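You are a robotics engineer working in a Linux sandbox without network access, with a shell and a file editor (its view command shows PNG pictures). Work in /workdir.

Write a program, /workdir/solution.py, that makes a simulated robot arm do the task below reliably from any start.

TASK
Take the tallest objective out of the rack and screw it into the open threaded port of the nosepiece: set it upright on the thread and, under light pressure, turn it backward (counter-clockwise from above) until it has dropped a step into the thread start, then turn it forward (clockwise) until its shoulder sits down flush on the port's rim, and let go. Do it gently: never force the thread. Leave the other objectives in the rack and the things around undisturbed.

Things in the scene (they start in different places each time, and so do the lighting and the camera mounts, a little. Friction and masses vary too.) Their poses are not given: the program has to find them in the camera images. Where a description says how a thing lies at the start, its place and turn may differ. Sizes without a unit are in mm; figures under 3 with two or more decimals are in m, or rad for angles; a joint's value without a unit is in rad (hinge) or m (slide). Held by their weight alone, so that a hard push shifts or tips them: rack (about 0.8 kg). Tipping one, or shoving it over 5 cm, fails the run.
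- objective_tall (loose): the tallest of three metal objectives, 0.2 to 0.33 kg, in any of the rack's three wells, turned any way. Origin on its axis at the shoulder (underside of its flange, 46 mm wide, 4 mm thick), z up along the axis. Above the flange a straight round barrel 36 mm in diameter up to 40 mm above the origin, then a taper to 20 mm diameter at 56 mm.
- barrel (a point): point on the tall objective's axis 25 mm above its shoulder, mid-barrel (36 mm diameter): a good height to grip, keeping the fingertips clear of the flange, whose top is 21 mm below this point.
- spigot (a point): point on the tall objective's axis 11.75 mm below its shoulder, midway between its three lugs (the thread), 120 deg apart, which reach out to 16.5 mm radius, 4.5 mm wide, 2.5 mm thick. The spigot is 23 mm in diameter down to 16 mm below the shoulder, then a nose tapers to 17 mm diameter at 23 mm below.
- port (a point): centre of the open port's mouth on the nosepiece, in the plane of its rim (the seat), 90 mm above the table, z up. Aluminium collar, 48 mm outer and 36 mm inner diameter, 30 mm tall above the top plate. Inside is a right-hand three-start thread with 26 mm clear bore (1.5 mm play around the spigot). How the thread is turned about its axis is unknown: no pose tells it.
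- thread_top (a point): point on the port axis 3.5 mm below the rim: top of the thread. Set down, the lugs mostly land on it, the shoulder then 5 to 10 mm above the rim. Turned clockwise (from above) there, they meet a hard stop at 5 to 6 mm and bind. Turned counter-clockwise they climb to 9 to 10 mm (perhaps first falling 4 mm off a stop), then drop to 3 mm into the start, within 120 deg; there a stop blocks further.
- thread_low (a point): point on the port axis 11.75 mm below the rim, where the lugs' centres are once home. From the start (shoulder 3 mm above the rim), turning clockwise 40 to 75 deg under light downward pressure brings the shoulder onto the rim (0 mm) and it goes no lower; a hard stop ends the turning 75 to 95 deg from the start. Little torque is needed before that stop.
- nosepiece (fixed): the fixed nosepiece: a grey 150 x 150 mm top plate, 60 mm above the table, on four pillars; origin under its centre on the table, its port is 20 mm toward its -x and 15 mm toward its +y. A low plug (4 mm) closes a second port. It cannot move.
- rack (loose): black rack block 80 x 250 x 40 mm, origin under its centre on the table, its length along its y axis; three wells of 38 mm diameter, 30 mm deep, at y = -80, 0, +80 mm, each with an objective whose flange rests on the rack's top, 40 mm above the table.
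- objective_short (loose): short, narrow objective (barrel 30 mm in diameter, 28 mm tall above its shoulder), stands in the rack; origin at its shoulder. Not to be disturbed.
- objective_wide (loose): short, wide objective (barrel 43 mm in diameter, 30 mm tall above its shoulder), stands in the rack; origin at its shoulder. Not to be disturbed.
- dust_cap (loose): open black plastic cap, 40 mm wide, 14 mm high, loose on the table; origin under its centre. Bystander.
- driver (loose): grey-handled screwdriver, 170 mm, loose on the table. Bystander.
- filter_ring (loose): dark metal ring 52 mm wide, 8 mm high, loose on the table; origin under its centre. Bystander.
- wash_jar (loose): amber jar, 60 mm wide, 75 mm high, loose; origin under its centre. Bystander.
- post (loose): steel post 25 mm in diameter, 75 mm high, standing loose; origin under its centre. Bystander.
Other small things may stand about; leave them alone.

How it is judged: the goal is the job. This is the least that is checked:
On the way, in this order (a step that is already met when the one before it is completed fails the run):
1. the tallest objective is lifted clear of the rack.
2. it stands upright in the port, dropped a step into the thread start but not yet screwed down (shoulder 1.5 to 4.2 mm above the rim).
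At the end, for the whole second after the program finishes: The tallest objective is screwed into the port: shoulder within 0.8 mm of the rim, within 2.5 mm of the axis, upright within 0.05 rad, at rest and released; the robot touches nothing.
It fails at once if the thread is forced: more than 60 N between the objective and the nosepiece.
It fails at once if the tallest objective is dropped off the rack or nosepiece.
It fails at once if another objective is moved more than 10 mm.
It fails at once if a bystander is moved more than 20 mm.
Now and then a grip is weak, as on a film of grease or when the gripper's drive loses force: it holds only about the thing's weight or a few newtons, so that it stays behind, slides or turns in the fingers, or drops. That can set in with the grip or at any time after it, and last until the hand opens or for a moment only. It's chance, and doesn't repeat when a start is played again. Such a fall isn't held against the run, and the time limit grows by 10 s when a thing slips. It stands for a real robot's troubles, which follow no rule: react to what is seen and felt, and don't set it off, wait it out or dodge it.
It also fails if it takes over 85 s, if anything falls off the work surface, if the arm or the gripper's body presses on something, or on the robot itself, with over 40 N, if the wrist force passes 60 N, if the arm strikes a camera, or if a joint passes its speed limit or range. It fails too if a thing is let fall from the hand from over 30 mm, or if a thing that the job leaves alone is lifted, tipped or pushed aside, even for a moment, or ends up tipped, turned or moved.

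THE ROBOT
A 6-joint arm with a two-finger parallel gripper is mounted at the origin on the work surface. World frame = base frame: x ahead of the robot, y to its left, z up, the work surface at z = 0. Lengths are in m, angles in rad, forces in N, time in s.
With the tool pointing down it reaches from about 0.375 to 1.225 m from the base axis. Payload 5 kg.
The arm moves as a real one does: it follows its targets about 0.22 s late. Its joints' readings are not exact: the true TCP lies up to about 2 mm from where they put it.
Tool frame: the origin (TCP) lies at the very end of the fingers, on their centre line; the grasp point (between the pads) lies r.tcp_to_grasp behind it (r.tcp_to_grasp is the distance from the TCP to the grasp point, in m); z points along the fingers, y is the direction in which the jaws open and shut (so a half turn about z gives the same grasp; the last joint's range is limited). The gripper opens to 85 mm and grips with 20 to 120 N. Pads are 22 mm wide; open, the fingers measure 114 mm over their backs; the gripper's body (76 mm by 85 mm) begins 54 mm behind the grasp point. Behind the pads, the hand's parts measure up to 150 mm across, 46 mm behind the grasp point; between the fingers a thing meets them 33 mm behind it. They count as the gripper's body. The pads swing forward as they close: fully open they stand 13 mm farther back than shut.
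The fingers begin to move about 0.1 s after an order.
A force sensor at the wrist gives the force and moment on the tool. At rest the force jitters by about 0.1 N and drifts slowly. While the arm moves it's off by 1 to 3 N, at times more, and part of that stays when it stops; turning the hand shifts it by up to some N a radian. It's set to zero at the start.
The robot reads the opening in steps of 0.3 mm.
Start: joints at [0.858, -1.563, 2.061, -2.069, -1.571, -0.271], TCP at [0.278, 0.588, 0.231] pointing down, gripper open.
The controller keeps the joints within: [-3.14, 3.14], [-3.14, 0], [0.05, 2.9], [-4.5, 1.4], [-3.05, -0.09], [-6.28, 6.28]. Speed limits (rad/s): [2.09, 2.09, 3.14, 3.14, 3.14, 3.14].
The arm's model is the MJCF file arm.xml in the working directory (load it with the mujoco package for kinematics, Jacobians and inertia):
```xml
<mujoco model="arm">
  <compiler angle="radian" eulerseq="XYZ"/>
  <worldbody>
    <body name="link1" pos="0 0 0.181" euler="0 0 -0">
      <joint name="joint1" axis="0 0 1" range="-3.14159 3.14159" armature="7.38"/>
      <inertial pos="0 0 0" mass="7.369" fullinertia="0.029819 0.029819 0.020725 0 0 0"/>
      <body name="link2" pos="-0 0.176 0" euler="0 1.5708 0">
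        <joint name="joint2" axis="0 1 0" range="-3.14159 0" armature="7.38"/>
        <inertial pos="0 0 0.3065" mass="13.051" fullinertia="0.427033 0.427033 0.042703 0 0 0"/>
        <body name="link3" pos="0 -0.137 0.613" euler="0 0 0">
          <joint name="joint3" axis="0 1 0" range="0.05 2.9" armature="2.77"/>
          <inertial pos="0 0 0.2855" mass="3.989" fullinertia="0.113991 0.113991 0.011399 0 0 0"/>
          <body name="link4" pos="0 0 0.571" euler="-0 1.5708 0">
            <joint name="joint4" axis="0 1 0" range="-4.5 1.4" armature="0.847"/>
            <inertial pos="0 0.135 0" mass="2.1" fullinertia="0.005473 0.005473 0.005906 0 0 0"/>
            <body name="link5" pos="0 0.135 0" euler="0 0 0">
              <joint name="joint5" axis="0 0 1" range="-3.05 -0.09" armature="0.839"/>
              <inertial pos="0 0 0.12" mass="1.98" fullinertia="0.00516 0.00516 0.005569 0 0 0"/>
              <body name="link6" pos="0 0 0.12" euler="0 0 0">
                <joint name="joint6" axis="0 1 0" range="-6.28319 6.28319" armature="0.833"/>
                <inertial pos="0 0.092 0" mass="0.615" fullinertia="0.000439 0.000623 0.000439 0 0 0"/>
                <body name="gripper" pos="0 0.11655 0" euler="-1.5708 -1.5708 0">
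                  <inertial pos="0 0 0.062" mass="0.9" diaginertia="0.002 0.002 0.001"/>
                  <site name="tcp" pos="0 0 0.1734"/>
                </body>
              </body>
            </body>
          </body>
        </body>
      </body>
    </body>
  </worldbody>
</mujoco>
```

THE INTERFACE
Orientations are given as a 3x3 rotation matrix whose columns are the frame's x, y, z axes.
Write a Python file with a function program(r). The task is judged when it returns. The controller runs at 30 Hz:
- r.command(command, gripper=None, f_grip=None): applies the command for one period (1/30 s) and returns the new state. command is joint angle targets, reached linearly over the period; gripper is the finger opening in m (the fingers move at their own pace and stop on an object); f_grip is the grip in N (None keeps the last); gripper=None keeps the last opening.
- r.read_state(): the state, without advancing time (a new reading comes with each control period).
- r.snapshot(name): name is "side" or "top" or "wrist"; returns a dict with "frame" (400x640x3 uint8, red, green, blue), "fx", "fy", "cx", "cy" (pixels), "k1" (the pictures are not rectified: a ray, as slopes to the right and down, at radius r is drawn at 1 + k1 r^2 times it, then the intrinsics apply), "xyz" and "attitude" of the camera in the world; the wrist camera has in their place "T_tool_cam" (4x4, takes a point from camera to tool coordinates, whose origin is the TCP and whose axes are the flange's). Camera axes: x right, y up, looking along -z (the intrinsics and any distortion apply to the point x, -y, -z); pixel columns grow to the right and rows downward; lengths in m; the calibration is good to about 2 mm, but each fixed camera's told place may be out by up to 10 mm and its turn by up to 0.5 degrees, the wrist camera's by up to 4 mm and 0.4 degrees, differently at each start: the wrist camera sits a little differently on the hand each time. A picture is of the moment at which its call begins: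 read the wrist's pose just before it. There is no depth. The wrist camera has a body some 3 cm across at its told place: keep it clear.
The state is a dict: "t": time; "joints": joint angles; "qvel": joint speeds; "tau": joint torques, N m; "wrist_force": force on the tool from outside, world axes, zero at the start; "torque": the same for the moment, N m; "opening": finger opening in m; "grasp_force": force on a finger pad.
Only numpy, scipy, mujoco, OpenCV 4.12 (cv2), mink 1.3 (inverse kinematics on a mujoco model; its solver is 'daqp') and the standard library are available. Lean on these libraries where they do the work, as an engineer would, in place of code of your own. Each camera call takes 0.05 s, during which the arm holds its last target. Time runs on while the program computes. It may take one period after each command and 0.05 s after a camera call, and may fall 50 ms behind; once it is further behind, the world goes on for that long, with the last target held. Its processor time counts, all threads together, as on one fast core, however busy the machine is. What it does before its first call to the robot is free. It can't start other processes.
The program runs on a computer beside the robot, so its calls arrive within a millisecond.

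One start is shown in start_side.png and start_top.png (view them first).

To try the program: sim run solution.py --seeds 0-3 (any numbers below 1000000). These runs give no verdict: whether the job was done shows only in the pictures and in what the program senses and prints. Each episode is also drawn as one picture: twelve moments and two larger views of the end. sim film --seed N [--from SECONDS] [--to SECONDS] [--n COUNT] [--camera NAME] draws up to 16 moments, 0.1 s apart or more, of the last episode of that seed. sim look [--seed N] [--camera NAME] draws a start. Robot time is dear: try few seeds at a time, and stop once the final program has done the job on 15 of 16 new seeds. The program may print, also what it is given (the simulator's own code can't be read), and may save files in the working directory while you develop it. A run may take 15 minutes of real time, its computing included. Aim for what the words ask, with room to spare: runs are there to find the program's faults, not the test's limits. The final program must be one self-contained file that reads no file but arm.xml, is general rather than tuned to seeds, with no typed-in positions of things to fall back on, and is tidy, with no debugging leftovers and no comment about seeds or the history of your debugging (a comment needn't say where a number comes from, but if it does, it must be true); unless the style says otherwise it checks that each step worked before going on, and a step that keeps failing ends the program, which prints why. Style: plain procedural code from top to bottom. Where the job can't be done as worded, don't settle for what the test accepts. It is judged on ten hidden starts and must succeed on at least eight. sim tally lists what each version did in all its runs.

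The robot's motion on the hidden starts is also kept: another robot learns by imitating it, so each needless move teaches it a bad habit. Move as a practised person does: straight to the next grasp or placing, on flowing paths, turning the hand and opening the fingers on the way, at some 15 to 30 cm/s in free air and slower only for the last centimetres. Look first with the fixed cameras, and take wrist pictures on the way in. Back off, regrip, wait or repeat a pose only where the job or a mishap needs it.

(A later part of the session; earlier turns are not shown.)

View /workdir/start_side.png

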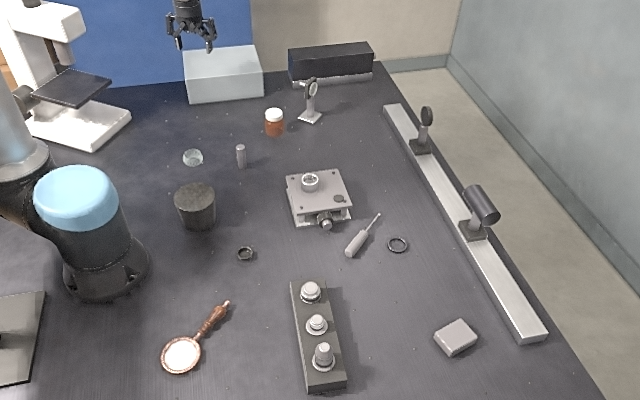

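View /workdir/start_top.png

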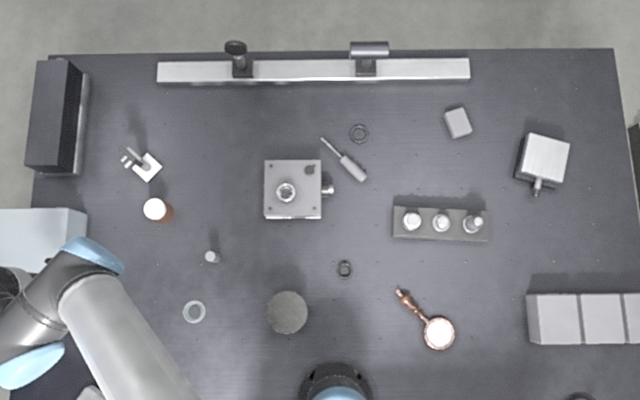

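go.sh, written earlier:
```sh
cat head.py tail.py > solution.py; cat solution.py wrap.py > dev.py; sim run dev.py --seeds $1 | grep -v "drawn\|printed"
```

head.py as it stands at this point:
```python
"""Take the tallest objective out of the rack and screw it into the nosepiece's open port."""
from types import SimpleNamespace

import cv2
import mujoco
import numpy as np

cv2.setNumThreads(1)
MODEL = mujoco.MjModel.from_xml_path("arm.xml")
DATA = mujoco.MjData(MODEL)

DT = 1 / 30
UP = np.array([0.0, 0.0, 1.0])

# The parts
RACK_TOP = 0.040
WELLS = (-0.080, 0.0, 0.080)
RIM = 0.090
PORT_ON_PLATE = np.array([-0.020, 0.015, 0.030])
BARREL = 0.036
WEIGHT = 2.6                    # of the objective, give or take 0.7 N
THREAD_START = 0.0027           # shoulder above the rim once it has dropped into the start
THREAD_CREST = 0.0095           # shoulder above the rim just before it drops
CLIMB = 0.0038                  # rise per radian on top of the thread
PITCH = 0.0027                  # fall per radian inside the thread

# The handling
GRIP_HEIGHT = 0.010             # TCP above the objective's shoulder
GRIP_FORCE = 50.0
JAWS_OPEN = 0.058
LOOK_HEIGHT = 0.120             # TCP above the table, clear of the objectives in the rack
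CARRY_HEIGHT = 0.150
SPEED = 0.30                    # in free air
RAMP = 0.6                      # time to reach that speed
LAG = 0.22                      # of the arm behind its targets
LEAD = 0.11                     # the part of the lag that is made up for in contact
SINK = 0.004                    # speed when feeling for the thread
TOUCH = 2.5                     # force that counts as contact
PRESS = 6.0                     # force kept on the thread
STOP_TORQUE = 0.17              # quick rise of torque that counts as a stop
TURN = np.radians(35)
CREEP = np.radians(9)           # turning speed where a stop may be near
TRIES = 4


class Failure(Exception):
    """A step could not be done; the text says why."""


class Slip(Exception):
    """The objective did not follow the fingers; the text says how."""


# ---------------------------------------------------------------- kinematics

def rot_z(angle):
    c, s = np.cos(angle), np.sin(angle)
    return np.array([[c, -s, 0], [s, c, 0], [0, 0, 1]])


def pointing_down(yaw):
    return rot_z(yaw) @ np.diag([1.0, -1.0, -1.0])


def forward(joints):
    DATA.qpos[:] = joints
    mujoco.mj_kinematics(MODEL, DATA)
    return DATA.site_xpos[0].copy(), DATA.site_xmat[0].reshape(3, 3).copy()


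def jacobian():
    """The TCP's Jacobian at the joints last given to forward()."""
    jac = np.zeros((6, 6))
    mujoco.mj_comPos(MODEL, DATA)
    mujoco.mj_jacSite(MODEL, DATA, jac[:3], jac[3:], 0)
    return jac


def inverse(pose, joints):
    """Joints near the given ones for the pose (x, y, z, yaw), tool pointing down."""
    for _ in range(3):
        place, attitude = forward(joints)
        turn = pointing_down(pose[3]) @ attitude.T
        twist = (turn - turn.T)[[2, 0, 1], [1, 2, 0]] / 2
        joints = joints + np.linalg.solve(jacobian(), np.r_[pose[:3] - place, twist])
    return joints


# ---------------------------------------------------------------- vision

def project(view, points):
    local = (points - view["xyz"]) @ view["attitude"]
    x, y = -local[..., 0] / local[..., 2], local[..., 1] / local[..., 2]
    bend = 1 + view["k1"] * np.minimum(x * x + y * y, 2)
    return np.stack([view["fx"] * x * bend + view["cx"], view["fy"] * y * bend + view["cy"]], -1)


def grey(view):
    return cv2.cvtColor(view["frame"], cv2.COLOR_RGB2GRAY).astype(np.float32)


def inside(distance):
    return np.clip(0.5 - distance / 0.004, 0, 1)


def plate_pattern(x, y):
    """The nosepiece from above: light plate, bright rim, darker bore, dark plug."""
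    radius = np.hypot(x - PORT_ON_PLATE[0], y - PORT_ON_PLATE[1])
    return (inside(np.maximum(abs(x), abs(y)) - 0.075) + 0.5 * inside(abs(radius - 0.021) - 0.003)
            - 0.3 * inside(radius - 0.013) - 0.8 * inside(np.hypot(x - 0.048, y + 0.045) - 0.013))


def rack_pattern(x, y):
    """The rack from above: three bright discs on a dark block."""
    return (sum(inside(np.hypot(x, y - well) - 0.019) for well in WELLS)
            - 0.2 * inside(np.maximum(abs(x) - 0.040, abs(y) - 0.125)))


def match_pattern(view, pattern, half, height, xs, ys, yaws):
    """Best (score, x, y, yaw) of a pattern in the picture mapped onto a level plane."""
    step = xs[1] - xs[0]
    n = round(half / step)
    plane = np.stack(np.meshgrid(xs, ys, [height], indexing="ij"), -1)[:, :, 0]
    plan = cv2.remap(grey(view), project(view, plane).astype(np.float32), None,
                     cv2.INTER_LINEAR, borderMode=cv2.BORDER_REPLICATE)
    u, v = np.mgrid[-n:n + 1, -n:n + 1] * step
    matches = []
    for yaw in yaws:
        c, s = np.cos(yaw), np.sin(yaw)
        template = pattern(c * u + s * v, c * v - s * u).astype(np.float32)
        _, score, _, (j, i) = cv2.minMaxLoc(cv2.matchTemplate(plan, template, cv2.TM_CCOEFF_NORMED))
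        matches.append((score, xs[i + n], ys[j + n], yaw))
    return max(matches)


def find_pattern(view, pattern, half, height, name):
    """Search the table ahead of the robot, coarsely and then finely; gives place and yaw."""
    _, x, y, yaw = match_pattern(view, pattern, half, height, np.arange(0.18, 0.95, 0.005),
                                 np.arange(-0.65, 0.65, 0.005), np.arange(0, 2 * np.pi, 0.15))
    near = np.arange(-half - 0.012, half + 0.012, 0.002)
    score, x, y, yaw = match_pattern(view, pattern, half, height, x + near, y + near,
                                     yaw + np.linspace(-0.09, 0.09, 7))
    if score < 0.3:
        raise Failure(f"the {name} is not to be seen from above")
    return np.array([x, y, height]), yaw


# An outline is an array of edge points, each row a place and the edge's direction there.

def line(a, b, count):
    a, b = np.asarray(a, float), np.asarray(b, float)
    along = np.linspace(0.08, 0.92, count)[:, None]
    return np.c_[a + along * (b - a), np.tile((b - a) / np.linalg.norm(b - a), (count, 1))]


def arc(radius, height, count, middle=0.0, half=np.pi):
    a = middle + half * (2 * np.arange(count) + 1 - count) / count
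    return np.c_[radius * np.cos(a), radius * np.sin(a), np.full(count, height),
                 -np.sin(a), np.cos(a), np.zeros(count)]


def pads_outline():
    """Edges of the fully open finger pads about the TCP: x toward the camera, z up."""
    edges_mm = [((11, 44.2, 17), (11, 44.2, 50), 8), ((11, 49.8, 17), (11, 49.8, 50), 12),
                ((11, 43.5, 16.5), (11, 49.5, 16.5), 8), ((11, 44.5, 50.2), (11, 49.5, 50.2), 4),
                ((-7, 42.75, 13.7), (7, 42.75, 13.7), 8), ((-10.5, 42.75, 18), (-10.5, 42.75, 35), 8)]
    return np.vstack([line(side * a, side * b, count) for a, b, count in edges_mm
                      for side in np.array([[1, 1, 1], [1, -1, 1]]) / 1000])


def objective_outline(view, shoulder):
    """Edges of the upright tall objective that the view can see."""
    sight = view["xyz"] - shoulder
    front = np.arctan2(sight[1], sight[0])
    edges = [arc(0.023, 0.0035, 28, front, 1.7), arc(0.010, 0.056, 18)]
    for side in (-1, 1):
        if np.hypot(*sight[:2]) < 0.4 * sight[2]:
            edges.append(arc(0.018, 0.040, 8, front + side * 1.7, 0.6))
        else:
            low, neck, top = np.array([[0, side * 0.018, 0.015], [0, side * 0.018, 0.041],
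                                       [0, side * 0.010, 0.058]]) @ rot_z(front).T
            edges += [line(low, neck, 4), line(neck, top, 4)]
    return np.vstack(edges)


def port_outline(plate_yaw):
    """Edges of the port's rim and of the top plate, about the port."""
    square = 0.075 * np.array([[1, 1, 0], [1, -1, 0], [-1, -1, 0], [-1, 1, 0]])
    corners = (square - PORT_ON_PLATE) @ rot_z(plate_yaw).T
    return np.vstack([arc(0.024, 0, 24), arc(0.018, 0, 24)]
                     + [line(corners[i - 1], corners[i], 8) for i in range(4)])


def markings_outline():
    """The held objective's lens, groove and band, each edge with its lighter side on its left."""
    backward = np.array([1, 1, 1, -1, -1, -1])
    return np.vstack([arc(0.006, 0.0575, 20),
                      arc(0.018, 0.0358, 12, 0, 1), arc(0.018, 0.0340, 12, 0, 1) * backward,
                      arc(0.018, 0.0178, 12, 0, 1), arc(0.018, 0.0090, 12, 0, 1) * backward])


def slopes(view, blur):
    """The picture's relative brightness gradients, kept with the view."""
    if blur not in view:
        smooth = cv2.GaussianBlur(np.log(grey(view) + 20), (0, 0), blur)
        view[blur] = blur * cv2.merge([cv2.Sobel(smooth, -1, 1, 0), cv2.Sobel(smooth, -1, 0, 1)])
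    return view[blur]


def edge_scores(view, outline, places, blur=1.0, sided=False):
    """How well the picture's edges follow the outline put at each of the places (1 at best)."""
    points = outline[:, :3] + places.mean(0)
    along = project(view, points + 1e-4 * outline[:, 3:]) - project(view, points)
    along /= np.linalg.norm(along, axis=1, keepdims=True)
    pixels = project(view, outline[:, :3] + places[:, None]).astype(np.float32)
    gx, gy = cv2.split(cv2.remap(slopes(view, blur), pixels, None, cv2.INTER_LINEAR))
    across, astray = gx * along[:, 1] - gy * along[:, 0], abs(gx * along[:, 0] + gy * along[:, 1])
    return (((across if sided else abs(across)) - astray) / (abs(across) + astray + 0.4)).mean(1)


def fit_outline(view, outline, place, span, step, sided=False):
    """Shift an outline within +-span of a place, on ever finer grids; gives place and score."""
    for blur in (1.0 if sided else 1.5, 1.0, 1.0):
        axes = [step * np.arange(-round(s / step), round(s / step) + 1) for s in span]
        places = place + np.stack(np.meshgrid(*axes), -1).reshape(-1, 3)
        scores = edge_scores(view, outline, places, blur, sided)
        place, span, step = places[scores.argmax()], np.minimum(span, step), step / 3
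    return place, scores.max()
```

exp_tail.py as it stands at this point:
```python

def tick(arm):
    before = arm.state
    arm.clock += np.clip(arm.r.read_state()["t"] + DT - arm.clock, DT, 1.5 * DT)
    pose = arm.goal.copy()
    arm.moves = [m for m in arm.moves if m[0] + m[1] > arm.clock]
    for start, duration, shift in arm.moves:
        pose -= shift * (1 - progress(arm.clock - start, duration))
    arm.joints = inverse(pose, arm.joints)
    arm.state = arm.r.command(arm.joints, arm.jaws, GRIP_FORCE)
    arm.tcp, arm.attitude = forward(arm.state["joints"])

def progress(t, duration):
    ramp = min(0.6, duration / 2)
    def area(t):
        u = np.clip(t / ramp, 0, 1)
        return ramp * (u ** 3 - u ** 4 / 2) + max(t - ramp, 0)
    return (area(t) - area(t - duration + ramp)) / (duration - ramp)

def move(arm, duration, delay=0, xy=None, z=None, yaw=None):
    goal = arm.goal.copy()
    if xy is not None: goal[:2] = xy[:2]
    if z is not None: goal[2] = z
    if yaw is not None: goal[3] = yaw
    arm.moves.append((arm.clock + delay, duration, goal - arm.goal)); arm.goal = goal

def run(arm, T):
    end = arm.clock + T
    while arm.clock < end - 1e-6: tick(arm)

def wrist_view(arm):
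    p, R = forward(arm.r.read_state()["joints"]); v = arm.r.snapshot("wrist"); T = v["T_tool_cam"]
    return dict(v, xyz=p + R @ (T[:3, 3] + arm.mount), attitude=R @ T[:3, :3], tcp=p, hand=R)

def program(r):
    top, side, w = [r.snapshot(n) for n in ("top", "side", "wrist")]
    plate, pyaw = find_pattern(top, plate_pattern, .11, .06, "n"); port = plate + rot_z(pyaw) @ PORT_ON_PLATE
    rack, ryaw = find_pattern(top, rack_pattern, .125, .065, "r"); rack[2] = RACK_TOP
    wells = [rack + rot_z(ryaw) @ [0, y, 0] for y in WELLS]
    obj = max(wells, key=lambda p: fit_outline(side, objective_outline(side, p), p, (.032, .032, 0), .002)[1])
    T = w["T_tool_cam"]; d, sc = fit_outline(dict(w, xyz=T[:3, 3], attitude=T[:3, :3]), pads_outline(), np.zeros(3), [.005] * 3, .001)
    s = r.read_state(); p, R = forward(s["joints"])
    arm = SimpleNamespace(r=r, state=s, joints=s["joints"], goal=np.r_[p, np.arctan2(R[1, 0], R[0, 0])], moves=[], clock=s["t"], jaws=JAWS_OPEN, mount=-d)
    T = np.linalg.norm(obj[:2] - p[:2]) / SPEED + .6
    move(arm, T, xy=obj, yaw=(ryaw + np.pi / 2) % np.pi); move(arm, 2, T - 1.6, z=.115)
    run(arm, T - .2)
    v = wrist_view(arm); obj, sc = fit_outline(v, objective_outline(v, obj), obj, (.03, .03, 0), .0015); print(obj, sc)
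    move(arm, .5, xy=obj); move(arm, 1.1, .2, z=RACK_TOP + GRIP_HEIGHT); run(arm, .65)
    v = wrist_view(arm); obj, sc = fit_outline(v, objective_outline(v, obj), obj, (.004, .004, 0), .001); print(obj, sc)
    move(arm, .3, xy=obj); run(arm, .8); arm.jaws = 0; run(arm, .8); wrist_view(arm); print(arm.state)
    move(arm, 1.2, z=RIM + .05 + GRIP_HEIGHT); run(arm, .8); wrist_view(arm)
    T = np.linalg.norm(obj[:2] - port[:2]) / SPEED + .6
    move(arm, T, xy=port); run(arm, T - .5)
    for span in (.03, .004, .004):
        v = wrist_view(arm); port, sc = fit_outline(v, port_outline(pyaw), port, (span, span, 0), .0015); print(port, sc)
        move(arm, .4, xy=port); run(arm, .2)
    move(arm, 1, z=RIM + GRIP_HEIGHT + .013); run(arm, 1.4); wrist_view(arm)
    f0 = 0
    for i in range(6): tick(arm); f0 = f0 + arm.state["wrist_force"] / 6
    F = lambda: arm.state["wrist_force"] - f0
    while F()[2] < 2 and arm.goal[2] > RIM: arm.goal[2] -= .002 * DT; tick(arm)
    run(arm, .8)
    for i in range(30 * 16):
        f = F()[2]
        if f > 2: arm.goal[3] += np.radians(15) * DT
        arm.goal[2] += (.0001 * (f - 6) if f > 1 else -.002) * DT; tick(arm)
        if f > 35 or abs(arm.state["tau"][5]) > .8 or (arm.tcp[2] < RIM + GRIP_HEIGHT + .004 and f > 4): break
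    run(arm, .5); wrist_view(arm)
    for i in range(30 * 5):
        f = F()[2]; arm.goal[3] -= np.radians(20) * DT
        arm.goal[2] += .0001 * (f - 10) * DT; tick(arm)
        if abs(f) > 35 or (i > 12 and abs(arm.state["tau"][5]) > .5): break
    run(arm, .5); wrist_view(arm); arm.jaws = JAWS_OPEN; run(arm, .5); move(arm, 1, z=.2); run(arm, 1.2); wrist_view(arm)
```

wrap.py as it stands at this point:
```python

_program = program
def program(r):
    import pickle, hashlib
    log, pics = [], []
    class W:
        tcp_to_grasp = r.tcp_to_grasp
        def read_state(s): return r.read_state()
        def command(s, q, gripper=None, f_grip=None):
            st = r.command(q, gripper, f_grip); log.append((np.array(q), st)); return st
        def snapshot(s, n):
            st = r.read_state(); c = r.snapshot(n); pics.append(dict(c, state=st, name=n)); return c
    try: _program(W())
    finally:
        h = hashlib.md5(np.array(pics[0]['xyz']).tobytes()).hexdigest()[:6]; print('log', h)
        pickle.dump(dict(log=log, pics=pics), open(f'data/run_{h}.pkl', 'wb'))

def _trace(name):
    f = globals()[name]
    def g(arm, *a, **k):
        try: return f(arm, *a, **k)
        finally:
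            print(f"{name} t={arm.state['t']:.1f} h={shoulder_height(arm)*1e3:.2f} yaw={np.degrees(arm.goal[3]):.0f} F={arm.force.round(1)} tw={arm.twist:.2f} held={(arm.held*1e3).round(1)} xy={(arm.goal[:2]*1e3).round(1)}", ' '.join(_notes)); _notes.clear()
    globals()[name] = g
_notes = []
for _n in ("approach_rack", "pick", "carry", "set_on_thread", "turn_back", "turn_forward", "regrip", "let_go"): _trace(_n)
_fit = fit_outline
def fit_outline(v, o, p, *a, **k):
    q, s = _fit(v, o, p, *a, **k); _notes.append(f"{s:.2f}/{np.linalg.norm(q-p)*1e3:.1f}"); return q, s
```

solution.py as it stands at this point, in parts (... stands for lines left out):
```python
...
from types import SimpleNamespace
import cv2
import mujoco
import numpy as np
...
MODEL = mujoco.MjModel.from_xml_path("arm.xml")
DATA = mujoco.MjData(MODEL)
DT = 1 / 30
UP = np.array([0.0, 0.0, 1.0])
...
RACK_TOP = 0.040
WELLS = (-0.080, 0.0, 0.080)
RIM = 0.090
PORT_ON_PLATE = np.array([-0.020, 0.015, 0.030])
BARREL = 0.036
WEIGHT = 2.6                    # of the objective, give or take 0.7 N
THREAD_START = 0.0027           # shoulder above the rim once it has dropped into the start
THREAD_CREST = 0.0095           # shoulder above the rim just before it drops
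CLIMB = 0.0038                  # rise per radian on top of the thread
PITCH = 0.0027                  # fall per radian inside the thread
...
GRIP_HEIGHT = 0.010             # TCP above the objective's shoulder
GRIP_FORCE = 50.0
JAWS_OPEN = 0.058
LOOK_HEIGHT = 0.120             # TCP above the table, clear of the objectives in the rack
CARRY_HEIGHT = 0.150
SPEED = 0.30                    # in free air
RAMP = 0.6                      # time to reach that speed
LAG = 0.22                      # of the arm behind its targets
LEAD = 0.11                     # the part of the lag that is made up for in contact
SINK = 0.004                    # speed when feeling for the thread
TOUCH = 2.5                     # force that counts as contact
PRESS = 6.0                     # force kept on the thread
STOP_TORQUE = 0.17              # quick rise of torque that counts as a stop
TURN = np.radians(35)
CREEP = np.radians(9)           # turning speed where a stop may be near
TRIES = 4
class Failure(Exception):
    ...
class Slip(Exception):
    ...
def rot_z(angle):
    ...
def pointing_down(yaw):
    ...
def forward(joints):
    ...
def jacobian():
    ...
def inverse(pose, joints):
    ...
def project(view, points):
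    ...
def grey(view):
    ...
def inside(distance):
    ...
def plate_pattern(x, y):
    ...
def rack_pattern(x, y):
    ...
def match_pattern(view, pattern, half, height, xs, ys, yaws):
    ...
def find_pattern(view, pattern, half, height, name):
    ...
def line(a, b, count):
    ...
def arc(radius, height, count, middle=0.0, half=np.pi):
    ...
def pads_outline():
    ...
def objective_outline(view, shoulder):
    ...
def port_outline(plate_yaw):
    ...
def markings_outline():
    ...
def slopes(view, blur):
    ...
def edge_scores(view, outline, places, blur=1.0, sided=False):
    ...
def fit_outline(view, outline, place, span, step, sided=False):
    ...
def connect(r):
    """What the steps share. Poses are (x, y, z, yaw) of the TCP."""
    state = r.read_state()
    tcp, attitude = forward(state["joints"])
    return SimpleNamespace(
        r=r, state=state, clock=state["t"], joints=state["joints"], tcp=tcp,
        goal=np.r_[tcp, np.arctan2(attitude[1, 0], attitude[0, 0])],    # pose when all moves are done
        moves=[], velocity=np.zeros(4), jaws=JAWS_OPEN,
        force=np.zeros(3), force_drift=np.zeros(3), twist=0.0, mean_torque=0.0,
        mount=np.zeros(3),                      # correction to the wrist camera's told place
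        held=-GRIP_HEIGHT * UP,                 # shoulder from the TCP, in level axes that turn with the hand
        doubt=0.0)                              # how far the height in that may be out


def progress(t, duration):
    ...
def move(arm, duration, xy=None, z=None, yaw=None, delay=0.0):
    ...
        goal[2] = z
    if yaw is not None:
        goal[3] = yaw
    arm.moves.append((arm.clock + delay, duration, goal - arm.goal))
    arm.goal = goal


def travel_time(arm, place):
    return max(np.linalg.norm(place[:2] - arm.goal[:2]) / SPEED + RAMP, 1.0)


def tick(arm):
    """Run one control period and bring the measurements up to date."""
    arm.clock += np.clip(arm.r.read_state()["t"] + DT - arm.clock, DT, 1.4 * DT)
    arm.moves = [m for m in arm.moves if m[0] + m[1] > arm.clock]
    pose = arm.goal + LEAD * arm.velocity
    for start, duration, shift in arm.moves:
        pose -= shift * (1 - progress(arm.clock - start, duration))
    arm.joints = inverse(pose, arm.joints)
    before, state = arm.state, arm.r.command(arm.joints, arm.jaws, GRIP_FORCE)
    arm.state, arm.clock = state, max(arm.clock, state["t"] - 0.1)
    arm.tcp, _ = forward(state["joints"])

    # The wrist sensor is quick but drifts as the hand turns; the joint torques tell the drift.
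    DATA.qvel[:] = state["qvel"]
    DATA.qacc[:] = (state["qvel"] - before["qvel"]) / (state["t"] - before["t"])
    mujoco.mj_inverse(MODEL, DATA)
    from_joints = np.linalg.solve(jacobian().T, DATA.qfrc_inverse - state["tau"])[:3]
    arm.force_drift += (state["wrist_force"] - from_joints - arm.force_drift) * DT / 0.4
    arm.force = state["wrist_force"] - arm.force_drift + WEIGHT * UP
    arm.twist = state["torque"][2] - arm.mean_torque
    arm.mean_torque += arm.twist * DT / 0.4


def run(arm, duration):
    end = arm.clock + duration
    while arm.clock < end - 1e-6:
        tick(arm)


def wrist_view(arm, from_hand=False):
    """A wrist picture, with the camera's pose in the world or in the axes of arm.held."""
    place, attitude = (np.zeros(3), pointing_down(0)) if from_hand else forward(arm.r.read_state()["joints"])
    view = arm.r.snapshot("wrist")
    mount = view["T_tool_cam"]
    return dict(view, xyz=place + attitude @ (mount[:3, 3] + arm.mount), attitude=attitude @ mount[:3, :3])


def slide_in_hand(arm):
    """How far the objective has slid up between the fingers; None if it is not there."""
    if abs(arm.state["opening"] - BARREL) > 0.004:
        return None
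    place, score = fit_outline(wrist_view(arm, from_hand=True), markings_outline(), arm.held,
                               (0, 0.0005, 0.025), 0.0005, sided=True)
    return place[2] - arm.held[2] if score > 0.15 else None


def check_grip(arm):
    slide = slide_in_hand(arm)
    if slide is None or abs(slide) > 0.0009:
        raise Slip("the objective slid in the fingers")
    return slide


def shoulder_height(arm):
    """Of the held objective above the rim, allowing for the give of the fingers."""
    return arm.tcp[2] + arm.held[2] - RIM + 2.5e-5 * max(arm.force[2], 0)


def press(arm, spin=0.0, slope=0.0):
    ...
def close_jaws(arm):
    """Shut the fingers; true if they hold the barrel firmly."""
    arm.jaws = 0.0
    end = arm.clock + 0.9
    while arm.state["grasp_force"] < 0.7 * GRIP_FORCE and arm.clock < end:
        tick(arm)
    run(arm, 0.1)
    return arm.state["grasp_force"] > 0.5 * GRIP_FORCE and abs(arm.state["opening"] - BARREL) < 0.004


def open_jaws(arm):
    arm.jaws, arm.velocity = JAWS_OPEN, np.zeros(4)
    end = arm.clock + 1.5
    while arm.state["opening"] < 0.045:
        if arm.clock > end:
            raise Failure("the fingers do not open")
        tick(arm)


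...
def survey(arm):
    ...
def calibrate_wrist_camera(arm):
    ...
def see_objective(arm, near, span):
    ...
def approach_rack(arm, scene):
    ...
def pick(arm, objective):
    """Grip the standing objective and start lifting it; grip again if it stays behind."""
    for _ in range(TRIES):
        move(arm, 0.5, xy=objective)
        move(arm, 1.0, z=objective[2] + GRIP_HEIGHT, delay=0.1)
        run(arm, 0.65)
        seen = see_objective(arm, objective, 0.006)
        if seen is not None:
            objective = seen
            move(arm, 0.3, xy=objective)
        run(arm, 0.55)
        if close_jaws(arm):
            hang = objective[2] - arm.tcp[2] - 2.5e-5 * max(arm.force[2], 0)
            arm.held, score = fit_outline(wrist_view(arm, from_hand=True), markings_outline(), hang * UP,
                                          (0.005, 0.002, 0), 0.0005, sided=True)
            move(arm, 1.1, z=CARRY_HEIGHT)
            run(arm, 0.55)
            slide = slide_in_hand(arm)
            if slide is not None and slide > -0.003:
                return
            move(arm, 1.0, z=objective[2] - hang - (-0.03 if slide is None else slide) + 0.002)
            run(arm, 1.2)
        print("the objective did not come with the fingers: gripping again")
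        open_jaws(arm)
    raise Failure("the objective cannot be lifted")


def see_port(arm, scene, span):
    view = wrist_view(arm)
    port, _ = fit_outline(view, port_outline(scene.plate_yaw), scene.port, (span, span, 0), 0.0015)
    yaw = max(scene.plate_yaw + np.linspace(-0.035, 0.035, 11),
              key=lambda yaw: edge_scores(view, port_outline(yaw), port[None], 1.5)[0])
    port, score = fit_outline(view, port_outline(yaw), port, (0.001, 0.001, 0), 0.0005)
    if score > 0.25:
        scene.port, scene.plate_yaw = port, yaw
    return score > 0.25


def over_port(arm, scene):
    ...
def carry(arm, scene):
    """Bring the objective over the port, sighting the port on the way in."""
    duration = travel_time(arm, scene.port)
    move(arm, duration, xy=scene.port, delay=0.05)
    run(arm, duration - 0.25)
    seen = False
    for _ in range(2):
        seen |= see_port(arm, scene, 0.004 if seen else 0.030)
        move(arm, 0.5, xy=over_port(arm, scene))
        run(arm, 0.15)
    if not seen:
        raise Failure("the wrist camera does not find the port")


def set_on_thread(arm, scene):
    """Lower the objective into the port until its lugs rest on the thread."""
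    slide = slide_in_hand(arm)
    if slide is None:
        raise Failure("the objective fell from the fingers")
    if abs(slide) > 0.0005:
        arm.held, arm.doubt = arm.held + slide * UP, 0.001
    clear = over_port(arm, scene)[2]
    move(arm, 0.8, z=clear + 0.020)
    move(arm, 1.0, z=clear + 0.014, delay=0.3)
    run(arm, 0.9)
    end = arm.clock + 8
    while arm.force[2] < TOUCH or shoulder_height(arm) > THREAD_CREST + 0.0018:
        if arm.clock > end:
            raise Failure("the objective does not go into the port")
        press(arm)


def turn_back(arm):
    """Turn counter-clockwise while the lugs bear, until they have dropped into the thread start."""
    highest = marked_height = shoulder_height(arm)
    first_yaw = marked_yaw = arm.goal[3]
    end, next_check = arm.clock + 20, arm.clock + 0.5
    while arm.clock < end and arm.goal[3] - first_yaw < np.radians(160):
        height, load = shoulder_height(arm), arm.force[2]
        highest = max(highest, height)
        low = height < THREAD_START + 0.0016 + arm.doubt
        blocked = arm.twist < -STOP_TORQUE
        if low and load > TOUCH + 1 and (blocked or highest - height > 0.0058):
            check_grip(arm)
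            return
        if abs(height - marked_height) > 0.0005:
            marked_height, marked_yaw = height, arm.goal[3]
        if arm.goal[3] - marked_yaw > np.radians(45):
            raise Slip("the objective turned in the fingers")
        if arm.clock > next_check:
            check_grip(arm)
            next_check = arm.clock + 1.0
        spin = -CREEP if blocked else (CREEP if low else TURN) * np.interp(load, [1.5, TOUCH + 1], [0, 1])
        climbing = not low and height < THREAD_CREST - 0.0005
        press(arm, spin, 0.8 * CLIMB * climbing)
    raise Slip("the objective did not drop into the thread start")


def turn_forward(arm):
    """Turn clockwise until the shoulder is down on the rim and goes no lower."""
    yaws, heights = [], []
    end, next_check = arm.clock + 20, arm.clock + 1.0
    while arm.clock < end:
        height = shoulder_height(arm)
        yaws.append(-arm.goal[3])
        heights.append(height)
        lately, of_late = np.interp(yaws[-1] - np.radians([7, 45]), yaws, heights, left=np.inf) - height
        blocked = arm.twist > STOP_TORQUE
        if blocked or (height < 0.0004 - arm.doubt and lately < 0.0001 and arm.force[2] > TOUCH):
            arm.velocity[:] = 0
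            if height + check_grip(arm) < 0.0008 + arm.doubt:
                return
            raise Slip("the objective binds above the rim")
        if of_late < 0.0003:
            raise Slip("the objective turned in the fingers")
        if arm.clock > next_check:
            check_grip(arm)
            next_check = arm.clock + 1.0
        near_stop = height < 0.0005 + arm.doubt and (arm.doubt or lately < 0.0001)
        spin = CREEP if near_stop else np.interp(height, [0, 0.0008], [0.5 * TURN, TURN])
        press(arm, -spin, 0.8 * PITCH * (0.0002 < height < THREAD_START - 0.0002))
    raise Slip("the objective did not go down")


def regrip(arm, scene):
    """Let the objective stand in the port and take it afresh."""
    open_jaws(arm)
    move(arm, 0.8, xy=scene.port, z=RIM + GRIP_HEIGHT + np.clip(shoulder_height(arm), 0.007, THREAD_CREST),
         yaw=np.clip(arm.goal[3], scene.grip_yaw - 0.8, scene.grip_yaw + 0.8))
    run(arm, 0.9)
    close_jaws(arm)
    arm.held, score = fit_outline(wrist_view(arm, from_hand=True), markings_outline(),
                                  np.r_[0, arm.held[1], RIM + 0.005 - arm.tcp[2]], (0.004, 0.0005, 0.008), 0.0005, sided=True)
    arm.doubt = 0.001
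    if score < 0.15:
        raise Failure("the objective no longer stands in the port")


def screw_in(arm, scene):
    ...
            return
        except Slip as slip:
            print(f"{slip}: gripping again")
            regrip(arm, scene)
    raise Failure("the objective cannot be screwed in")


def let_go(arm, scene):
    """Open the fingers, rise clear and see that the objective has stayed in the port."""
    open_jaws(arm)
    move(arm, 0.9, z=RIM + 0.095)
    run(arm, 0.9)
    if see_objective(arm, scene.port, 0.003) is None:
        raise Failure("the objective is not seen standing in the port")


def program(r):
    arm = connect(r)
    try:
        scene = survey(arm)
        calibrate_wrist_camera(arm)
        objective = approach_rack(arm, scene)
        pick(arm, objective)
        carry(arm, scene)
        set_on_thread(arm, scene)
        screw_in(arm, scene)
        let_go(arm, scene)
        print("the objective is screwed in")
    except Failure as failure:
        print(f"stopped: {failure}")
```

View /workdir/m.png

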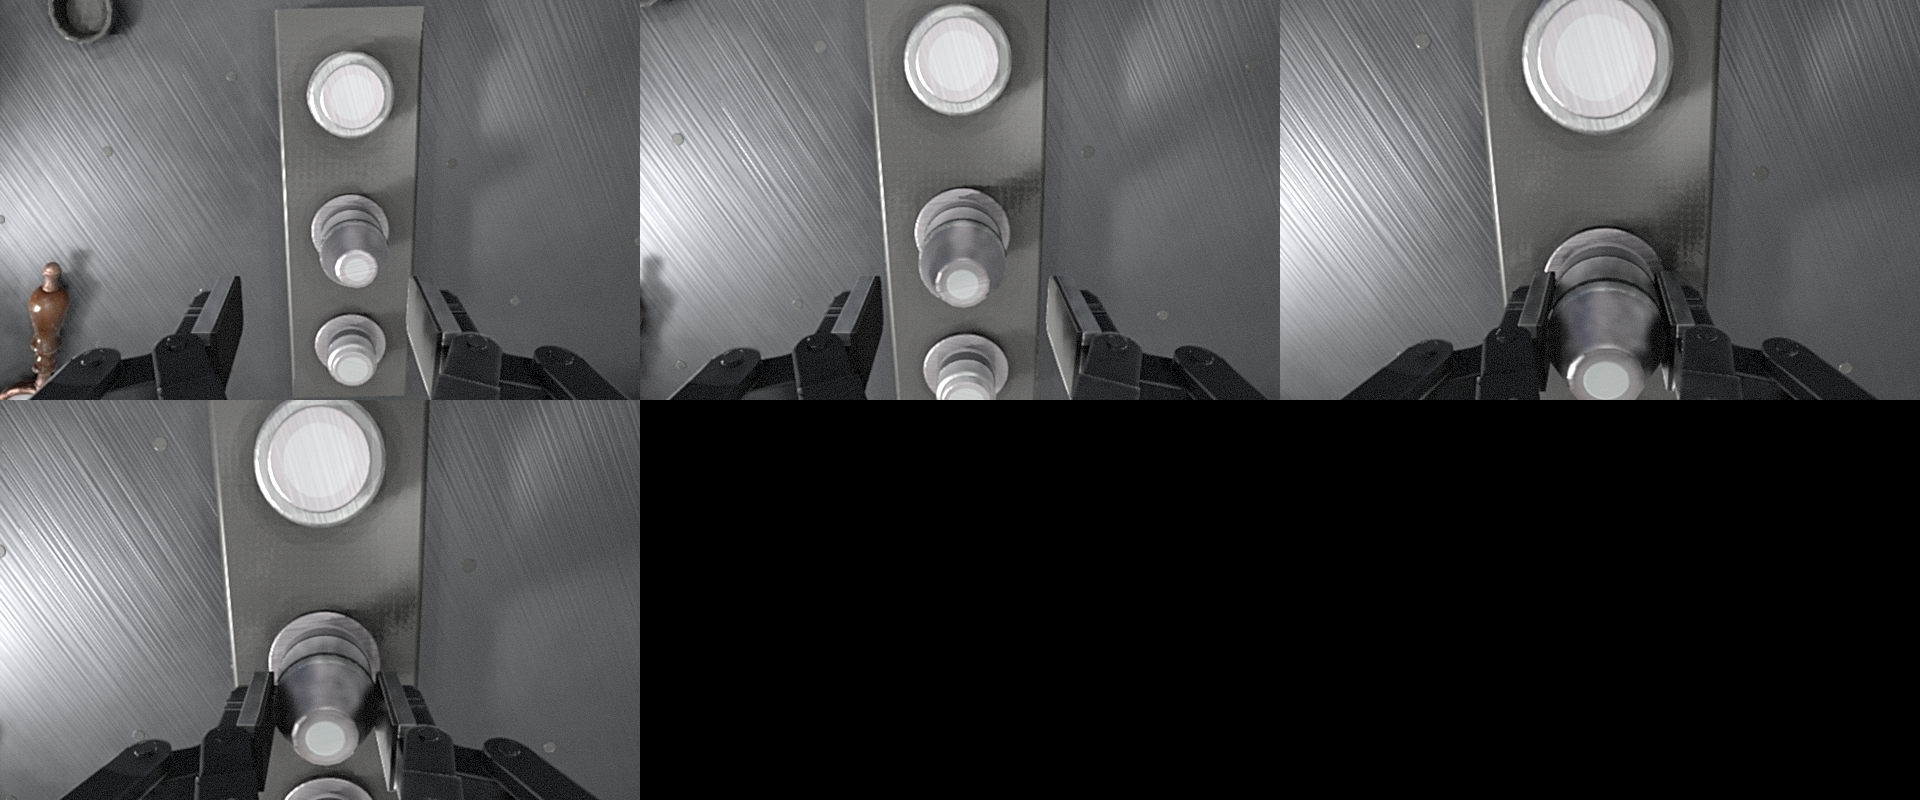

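```bash
cd /workdir; python - <<'E'
t=open('tail.py').read();h=open('head.py').read()
def sub(a,b):
    global t
    assert t.count(a)==1,a; t=t.replace(a,b)
def between(a,b,new):
    global t
    t=t[:t.index(a)]+new+t[t.index(b):]
h=h.replace("GRIP_FORCE = 50.0\n","GRIP_FORCE = 45.0\nFULL_GRIP = 120.0               # when the grip is felt to weaken\n")
sub("jaws=JAWS_OPEN,\n","jaws=JAWS_OPEN, grip=GRIP_FORCE,\n")
sub("arm.jaws, GRIP_FORCE)","arm.jaws, arm.grip)")
sub('''    pose = arm.goal + LEAD * arm.velocity
    for start, duration, shift in arm.moves:
        pose -= shift * (1 - progress(arm.clock - start, duration))
    arm.joints = inverse(pose, arm.joints)
''','''    arm.joints = inverse(pose_now(arm) + LEAD * arm.velocity, arm.joints)
''')
sub('def travel_time','''def pose_now(arm):
    return arm.goal - sum(shift * (1 - progress(arm.clock - start, duration))
                          for start, duration, shift in arm.moves)


def halt(arm):
    arm.goal, arm.moves, arm.velocity = pose_now(arm), [], np.zeros(4)


def travel_time''')
sub('def slide_in_hand','''def on_barrel(arm):
    return abs(arm.state["opening"] - BARREL) < 0.004


def firm(arm):
    return on_barrel(arm) and arm.state["grasp_force"] > 0.6 * GRIP_FORCE


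def run_holding(arm, duration):
    """Run on with the objective in hand, squeezing harder if the grip weakens."""
    end = arm.clock + duration
    if not run(arm, duration, firm):
        arm.grip = FULL_GRIP
        if not run(arm, end - arm.clock, on_barrel):
            raise Failure("the objective fell from the fingers")


def slide_in_hand''')
between('def run(arm','def wrist_view','''def run(arm, duration, as_long_as=None):
    """Let the ordered moves go on; false if cut short because the condition ceased to hold."""
    end = arm.clock + duration
    while arm.clock < end - 1e-6:
        tick(arm)
        if as_long_as and not as_long_as(arm):
            return False
    return True


''')
sub('''    if abs(arm.state["opening"] - BARREL) > 0.004:''','''    if not on_barrel(arm):''')
sub('''    return arm.state["grasp_force"] > 0.5 * GRIP_FORCE and abs(arm.state["opening"] - BARREL) < 0.004''','''    return firm(arm)''')
sub("    arm.jaws = 0.0\n","    arm.jaws, arm.grip = BARREL - 0.010, GRIP_FORCE\n")
between('def pick(','def see_port','''def grip(arm, objective):
    """Go down around the standing objective, with a last look on the way, and shut the fingers."""
    move(arm, 0.5, xy=objective)
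    if arm.goal[2] > objective[2] + 0.060:
        move(arm, 1.0, z=objective[2] + GRIP_HEIGHT, delay=0.1)
        run(arm, 0.65)
        move(arm, 0.3, xy=see_objective(arm, objective, 0.006))
    else:
        move(arm, 0.45, z=objective[2] + GRIP_HEIGHT)
    run(arm, 0.55)
    return close_jaws(arm)


def draw_out(arm):
    """Start lifting the gripped objective out of its well; true if it comes along."""
    hang = RACK_TOP - arm.tcp[2] - GIVE * max(arm.force[2], 0)
    arm.held, _ = fit_outline(wrist_view(arm, from_hand=True), markings_outline(), hang * UP,
                              (0.005, 0.002, 0), 0.0005, sided=True)
    move(arm, 0.5, z=arm.goal[2] + 0.012)
    move(arm, 1.1, z=CARRY_HEIGHT, delay=0.2)
    if not run(arm, 0.5, firm):
        return False
    slide = slide_in_hand(arm)
    return slide is not None and slide > -0.001 and run(arm, 0.22, firm)


def put_back(arm):
    """After a bad lift: lower the objective into its well if it hangs in the fingers, and open them."""
    halt(arm)
    slide = slide_in_hand(arm) if run(arm, LAG, on_barrel) else None
    if slide is not None:
        resting = RACK_TOP - arm.held[2] - slide + 0.002
        if resting < arm.tcp[2]:
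            move(arm, 0.7, z=resting)
            run(arm, 0.7 + LAG, on_barrel)
    open_jaws(arm)


def pick(arm, scene):
    objective = approach_rack(arm, scene)
    for _ in range(TRIES):
        if not grip(arm, objective):
            open_jaws(arm)
        elif not draw_out(arm):
            put_back(arm)
        else:
            return
        print("the grip did not hold: gripping again")
        objective = see_objective(arm, objective, 0.009)
        if objective is None:
            move(arm, 0.7, z=LOOK_HEIGHT)
            run(arm, 0.5)
            objective = approach_rack(arm, scene)
    raise Failure("the objective cannot be lifted")


''')
sub("2.5e-5 * max","GIVE * max")
h=h.replace("STOP_TORQUE =","GIVE = 2.5e-5                   # of the fingers along the tool, m per N\nSTOP_TORQUE =")
sub("    arm.jaws, arm.velocity = JAWS_OPEN, np.zeros(4)\n","    halt(arm)\n    arm.jaws = JAWS_OPEN\n")
sub("    run(arm, duration - 0.25)","    run_holding(arm, duration - 0.25)")
sub("        run(arm, 0.15)","        run_holding(arm, 0.15)")
sub("    run(arm, 0.9)\n    end","    run_holding(arm, 0.9)\n    end")
sub("if slide is None or abs(slide) > 0.0009:","if slide is None or abs(slide) > 0.0009 or not firm(arm):")
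t=t.replace("if arm.clock > next_check:","if arm.clock > next_check or not firm(arm):")
sub('''        objective = approach_rack(arm, scene)
        pick(arm, objective)
''','''        pick(arm, scene)
''')
between('def let_go','def program','''def let_go(arm, scene):
    """Open the fingers and rise clear, seeing on the way that the objective stays in the port."""
    open_jaws(arm)
    move(arm, 0.9, z=RIM + 0.095)
    run(arm, 0.45)
    seat = rot_z(-arm.goal[3]) @ (scene.port - arm.tcp)
    _, score = fit_outline(wrist_view(arm, from_hand=True), markings_outline(), seat,
                           (0.003, 0.003, 0), 0.0005, sided=True)
    run(arm, 0.45 + LAG)
    if score < 0.15:
        raise Failure("the objective is not seen seated in the port")


''')
open('tail.py','w').write(t);open('head.py','w').write(h)
E
sed -i 's/"approach_rack", "pick", "carry"/"put_back", "pick", "carry"/' wrap.py
python - <<'E'
w=open('/workdir/wrap.py').read()
w=w.replace("print('log', h)","""G = [s for _, s in log if .03 < s['opening'] < .0362]; weak = [round(s['t'], 1) for s in G[3:] if 0 < s['grasp_force'] < 27]; print('log', h, 'weak', weak[:1], len(weak))""")
open('/workdir/wrap.py','w').write(w)
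E
sh go.sh 3-10
```

```text
seed 3: ran (19.85 s)
  peaks (forces smoothed over 0.04 s; joint_speed as a share of its limit): {'wrist_N': 11.64, 'joint_speed': 0.37}
    pick t=5.7 h=-22.21 yaw=61 F=[-0.5  0.5  2. ] tw=-0.00 held=[ -0.1  -0.2 -10.8] xy=[ 473.2 -234. ] 0.28/16.5 0.54/4.0 0.32/6.2 0.58/0.7 0.60/7.1 0.58/0.0 0.53/0.2 0.53/0.2
    carry t=7.5 h=49.03 yaw=61 F=[ 0.2 -3.3 -0.2] tw=0.01 held=[ -0.1  -0.2 -10.8] xy=[526.3 116. ] 0.38/7.2 0.46/0.1 0.44/0.4 0.44/0.3
    set_on_thread t=10.7 h=5.37 yaw=61 F=[-1.2 -0.6  4.2] tw=-0.01 held=[ -0.1  -0.2 -10.8] xy=[526.3 116. ] 0.57/0.2
    turn_back t=15.0 h=2.60 yaw=142 F=[-0.7  0.3  4.2] tw=0.00 held=[ -0.1  -0.2 -10.8] xy=[526. 116.] 0.57/0.2 0.50/0.4 0.49/0.4 0.50/0.4 0.50/0.4
    turn_forward t=17.1 h=0.02 yaw=80 F=[ 0.8 -0.1  5.5] tw=0.01 held=[ -0.1  -0.2 -10.7] xy=[526. 116.] 0.49/0.3 0.56/0.2 0.57/0.1
    let_go t=18.6 h=82.82 yaw=80 F=[1.3 0.3 1. ] tw=0.01 held=[ -0.1  -0.2 -10.7] xy=[526. 116.] 0.59/0.1
    the objective is screwed in
    log ac1158 weak [] 0
seed 4: ran (17.58 s)
  peaks (forces smoothed over 0.04 s; joint_speed as a share of its limit): {'wrist_N': 13.51, 'joint_speed': 0.38}
    pick t=5.0 h=-22.26 yaw=88 F=[-2.4  0.3  2.5] tw=-0.01 held=[  0.1   0.3 -10.9] xy=[431.4 -53.7] 0.29/9.4 0.35/9.4 0.47/10.7 0.56/4.2 0.57/14.1 0.54/0.4 0.49/0.4 0.52/0.2
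    carry t=6.7 h=49.15 yaw=88 F=[-0.9 -2.4  1.2] tw=-0.01 held=[  0.1   0.3 -10.9] xy=[649.8 145.2] 0.49/14.1 0.49/0.1 0.44/0.2 0.44/0.1
    set_on_thread t=10.6 h=3.07 yaw=88 F=[-0.2 -0.   2.7] tw=-0.01 held=[  0.1   0.3 -10.9] xy=[649.8 145.2] 0.56/0.1
    turn_back t=12.4 h=2.97 yaw=104 F=[-2.6 -2.9  8. ] tw=-0.17 held=[  0.1   0.3 -10.9] xy=[649.8 145.2] 0.57/0.1 0.54/0.2 0.53/0.2
    turn_forward t=14.9 h=0.12 yaw=30 F=[-0.5  0.9  5.2] tw=0.01 held=[  0.1   0.3 -11.2] xy=[649.7 145.2] 0.57/0.2 0.57/0.3 0.53/0.4
    let_go t=16.3 h=82.44 yaw=30 F=[0.7 0.2 1.6] tw=0.01 held=[  0.1   0.3 -11.2] xy=[649.7 145.2] 0.52/0.3
    the objective is screwed in
    log 8ede0d weak [] 0
seed 5: ran (19.12 s, 0.08 s of it while the program computed)
  peaks (forces smoothed over 0.04 s; joint_speed as a share of its limit): {'wrist_N': 9.32, 'joint_speed': 0.33}
    pick t=5.8 h=-22.30 yaw=99 F=[-1.  -0.4  0.8] tw=-0.00 held=[  0.2   0.3 -10.8] xy=[ 578.  -264.3] 0.36/7.0 0.53/6.0 0.29/13.2 0.62/3.4 0.54/10.0 0.53/0.4 0.40/0.4 0.42/0.1
    carry t=8.5 h=49.01 yaw=99 F=[ 0.1 -2.3 -0.1] tw=0.01 held=[  0.2   0.3 -10.8] xy=[530.6 327.5] 0.41/7.2 0.41/0.1 0.45/0.7 0.44/0.1
    set_on_thread t=11.1 h=7.63 yaw=99 F=[-0.2  0.3  3.5] tw=-0.01 held=[  0.2   0.3 -10.8] xy=[530.6 327.5] 0.40/0.2
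    turn_back t=14.3 h=2.57 yaw=146 F=[-0.3 -0.1  3.6] tw=0.00 held=[  0.2   0.3 -10.8] xy=[530.6 327.5] 0.42/0.3 0.54/0.3 0.54/0.3 0.55/0.3
    turn_forward t=16.4 h=0.11 yaw=84 F=[ 0.1 -0.5  6. ] tw=0.02 held=[  0.2   0.3 -10.6] xy=[530.6 327.5] 0.44/0.2 0.49/0.3 0.51/0.3
    let_go t=17.8 h=83.00 yaw=84 F=[0.6 0.6 1.3] tw=0.00 held=[  0.2   0.3 -10.6] xy=[530.6 327.5] 0.44/0.4
    the objective is screwed in
    log 96ba44 weak [] 0
seed 6: ran (18.28 s, 0.07 s of it while the program computed)
  peaks (forces smoothed over 0.04 s; joint_speed as a share of its limit): {'wrist_N': 12.36, 'joint_speed': 0.33}
    pick t=5.1 h=-22.26 yaw=87 F=[-0.1 -0.3  1.3] tw=0.00 held=[  0.2   0.3 -10.9] xy=[511.6 -69.8] 0.34/17.8 0.33/27.9 0.51/17.5 0.54/1.8 0.56/9.2 0.63/0.4 0.51/0.4 0.50/0.2
    carry t=6.9 h=48.93 yaw=87 F=[ 1.9 -2.9 -0.7] tw=0.00 held=[  0.2   0.3 -10.9] xy=[407.9 225.3] 0.40/8.4 0.44/0.2 0.45/0.4 0.47/0.1
    set_on_thread t=9.8 h=6.41 yaw=87 F=[-0.1 -0.4  2.9] tw=-0.01 held=[  0.2   0.3 -10.9] xy=[407.9 225.3] 0.50/0.2
    turn_back t=13.5 h=2.45 yaw=148 F=[-0.7 -0.   4.7] tw=-0.01 held=[  0.2   0.3 -10.9] xy=[407.8 225.3] 0.51/0.2 0.53/0.1 0.52/0.2 0.52/0.2 0.51/0.1
    turn_forward t=15.6 h=0.04 yaw=88 F=[0.7 0.2 5.4] tw=-0.00 held=[  0.2   0.3 -10.6] xy=[407.8 225.3] 0.53/0.2 0.51/0.3 0.50/0.2
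    let_go t=17.0 h=82.94 yaw=88 F=[1.  0.8 1.3] tw=0.00 held=[  0.2   0.3 -10.6] xy=[407.8 225.3] 0.46/0.2
    the objective is screwed in
    log 9b3200 weak [] 0
seed 7: ran (17.7 s, 0.07 s of it while the program computed)
  peaks (forces smoothed over 0.04 s; joint_speed as a share of its limit): {'wrist_N': 10.94, 'joint_speed': 0.33}
    pick t=5.2 h=-22.25 yaw=101 F=[-0.2 -0.2  1.4] tw=0.00 held=[  0.2   0.2 -10.8] xy=[ 516.5 -109.3] 0.33/21.3 0.50/6.7 0.33/8.8 0.64/1.3 0.56/6.1 0.59/0.6 0.53/0.3 0.53/0.0
    carry t=7.5 h=49.06 yaw=101 F=[ 0.6 -2.7 -0.8] tw=-0.00 held=[  0.2   0.2 -10.8] xy=[509.2 346.6] 0.46/7.3 0.48/0.1 0.48/0.6 0.49/0.1
    set_on_thread t=16.4 h=12.57 yaw=101 F=[ 0.4 -0.3  6. ] tw=-0.01 held=[  0.2   0.2 -10.8] xy=[509.2 346.6] 0.57/0.2
    stopped: the objective does not go into the port
    log 1471db weak [7.8] 1
seed 8: ran (23.91 s, 0.06 s of it while the program computed)
  peaks (forces smoothed over 0.04 s; joint_speed as a share of its limit): {'wrist_N': 9.49, 'joint_speed': 0.34}
    pick t=5.9 h=-22.23 yaw=79 F=[-1.2  0.6  0.5] tw=-0.02 held=[ -0.2   0.  -10.8] xy=[ 548.8 -285.8] 0.33/9.5 0.52/7.9 0.32/3.8 0.59/2.2 0.56/5.5 0.58/0.7 0.56/0.2 0.55/0.1
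    carry t=8.3 h=49.09 yaw=79 F=[ 1.7 -2.7 -0.5] tw=0.00 held=[ -0.2   0.  -10.8] xy=[503.2 245.1] 0.43/14.2 0.44/0.2 0.46/0.7 0.46/0.1
    set_on_thread t=11.4 h=5.81 yaw=79 F=[-1.1  0.1  4.4] tw=-0.03 held=[ -0.2   0.  -10.8] xy=[503.2 245.1] 0.54/0.2
    turn_back t=15.7 h=1.91 yaw=153 F=[-1.2 -1.3  4.8] tw=-0.00 held=[ -0.2   0.  -10.8] xy=[503.2 245.1] 0.50/0.4 0.48/0.3 0.50/0.2 0.50/0.2 0.50/0.2
    turn_forward t=16.7 h=1.41 yaw=120 F=[-2.1 -1.8  3.8] tw=-0.02 held=[ -0.2   0.  -10. ] xy=[503.2 245.1] 0.50/1.2
    the objective slid in the fingers: gripping again
    regrip t=18.2 h=-0.10 yaw=120 F=[-0.4 -0.1  4.7] tw=0.01 held=[  0.1   0.  -17.4] xy=[503.1 244.9] 0.54/5.2
    turn_forward t=21.2 h=-0.05 yaw=95 F=[-2.9 -4.5  5.2] tw=0.17 held=[  0.1   0.  -17.4] xy=[502.5 244.7] 0.54/0.1 0.54/0.1 0.53/0.2
    let_go t=22.6 h=76.32 yaw=95 F=[1.  0.3 2. ] tw=-0.01 held=[  0.1   0.  -17.4] xy=[502.5 244.7] 0.53/1.2
    the objective is screwed in
    log d11701 weak [] 0
seed 9: ran (21.06 s, 0.06 s of it while the program computed)
  peaks (forces smoothed over 0.04 s; joint_speed as a share of its limit): {'wrist_N': 10.86, 'joint_speed': 0.33}
    pick t=6.0 h=-22.35 yaw=88 F=[ 0.4  0.5 -0.5] tw=-0.00 held=[ -0.6   0.3 -10.8] xy=[ 560.6 -330.3] 0.52/24.2 0.29/25.8 0.34/10.3 0.57/1.7 0.53/16.0 0.59/0.7 0.43/0.6 0.42/0.1
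    carry t=8.5 h=48.98 yaw=88 F=[-0.8 -2.9  0.3] tw=-0.00 held=[ -0.6   0.3 -10.8] xy=[619.1 209.7] 0.42/8.3 0.43/0.0 0.44/0.5 0.45/0.1
    set_on_thread t=10.6 h=9.88 yaw=88 F=[-1.2 -4.4  3.4] tw=0.02 held=[ -0.6   0.3 -10.8] xy=[619.1 209.4] 0.48/0.1
    turn_back t=16.2 h=2.62 yaw=180 F=[-2.9 -2.   4.9] tw=-0.00 held=[ -0.6   0.3 -10.8] xy=[617.9 207.8] 0.44/0.0 0.43/0.1 0.43/0.1 0.48/0.2 0.49/0.2 0.48/0.2
    turn_forward t=18.4 h=0.01 yaw=118 F=[ 0.5 -0.   5.6] tw=0.00 held=[ -0.6   0.3 -10.7] xy=[617.8 207.8] 0.45/0.2 0.40/0.1 0.40/0.1
    let_go t=19.8 h=82.89 yaw=118 F=[1.  0.1 2. ] tw=-0.01 held=[ -0.6   0.3 -10.7] xy=[617.8 207.8] 0.42/2.1
    the objective is screwed in
    log ec7ad8 weak [] 0
seed 10: ran (21.15 s, 0.08 s of it while the program computed)
  peaks (forces smoothed over 0.04 s; joint_speed as a share of its limit): {'wrist_N': 10.2, 'joint_speed': 0.34}
    pick t=6.0 h=-22.28 yaw=80 F=[0.1 0.9 1.2] tw=0.02 held=[ -0.3   0.2 -10.8] xy=[ 563.5 -342.8] 0.34/23.0 0.50/11.8 0.31/10.9 0.57/5.3 0.56/7.2 0.55/0.5 0.51/0.3 0.54/0.1
    carry t=8.9 h=49.02 yaw=80 F=[-0.2 -2.  -0. ] tw=0.00 held=[ -0.3   0.2 -10.8] xy=[636.4 288.1] 0.47/4.2 0.47/0.1 0.44/0.2 0.44/0.1
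    set_on_thread t=10.9 h=9.92 yaw=80 F=[-0.6 -0.   3.8] tw=-0.01 held=[ -0.3   0.2 -10.8] xy=[636.4 288.1] 0.54/0.3
    turn_back t=16.3 h=2.70 yaw=166 F=[-0.5 -0.1  3.8] tw=0.00 held=[ -0.3   0.2 -10.8] xy=[636.4 288. ] 0.55/0.2 0.54/0.2 0.50/0.1 0.52/0.1 0.53/0.2 0.54/0.1
    turn_forward t=18.4 h=0.04 yaw=105 F=[-1.1  0.7  5.5] tw=0.03 held=[ -0.3   0.2 -10.8] xy=[636.4 288. ] 0.49/0.2 0.50/0.2 0.51/0.2
    let_go t=19.9 h=82.80 yaw=105 F=[0.5 0.2 2.2] tw=-0.00 held=[ -0.3   0.2 -10.8] xy=[636.4 288. ] 0.52/0.4
    the objective is screwed in
    log 77e922 weak [] 0
8 run
```

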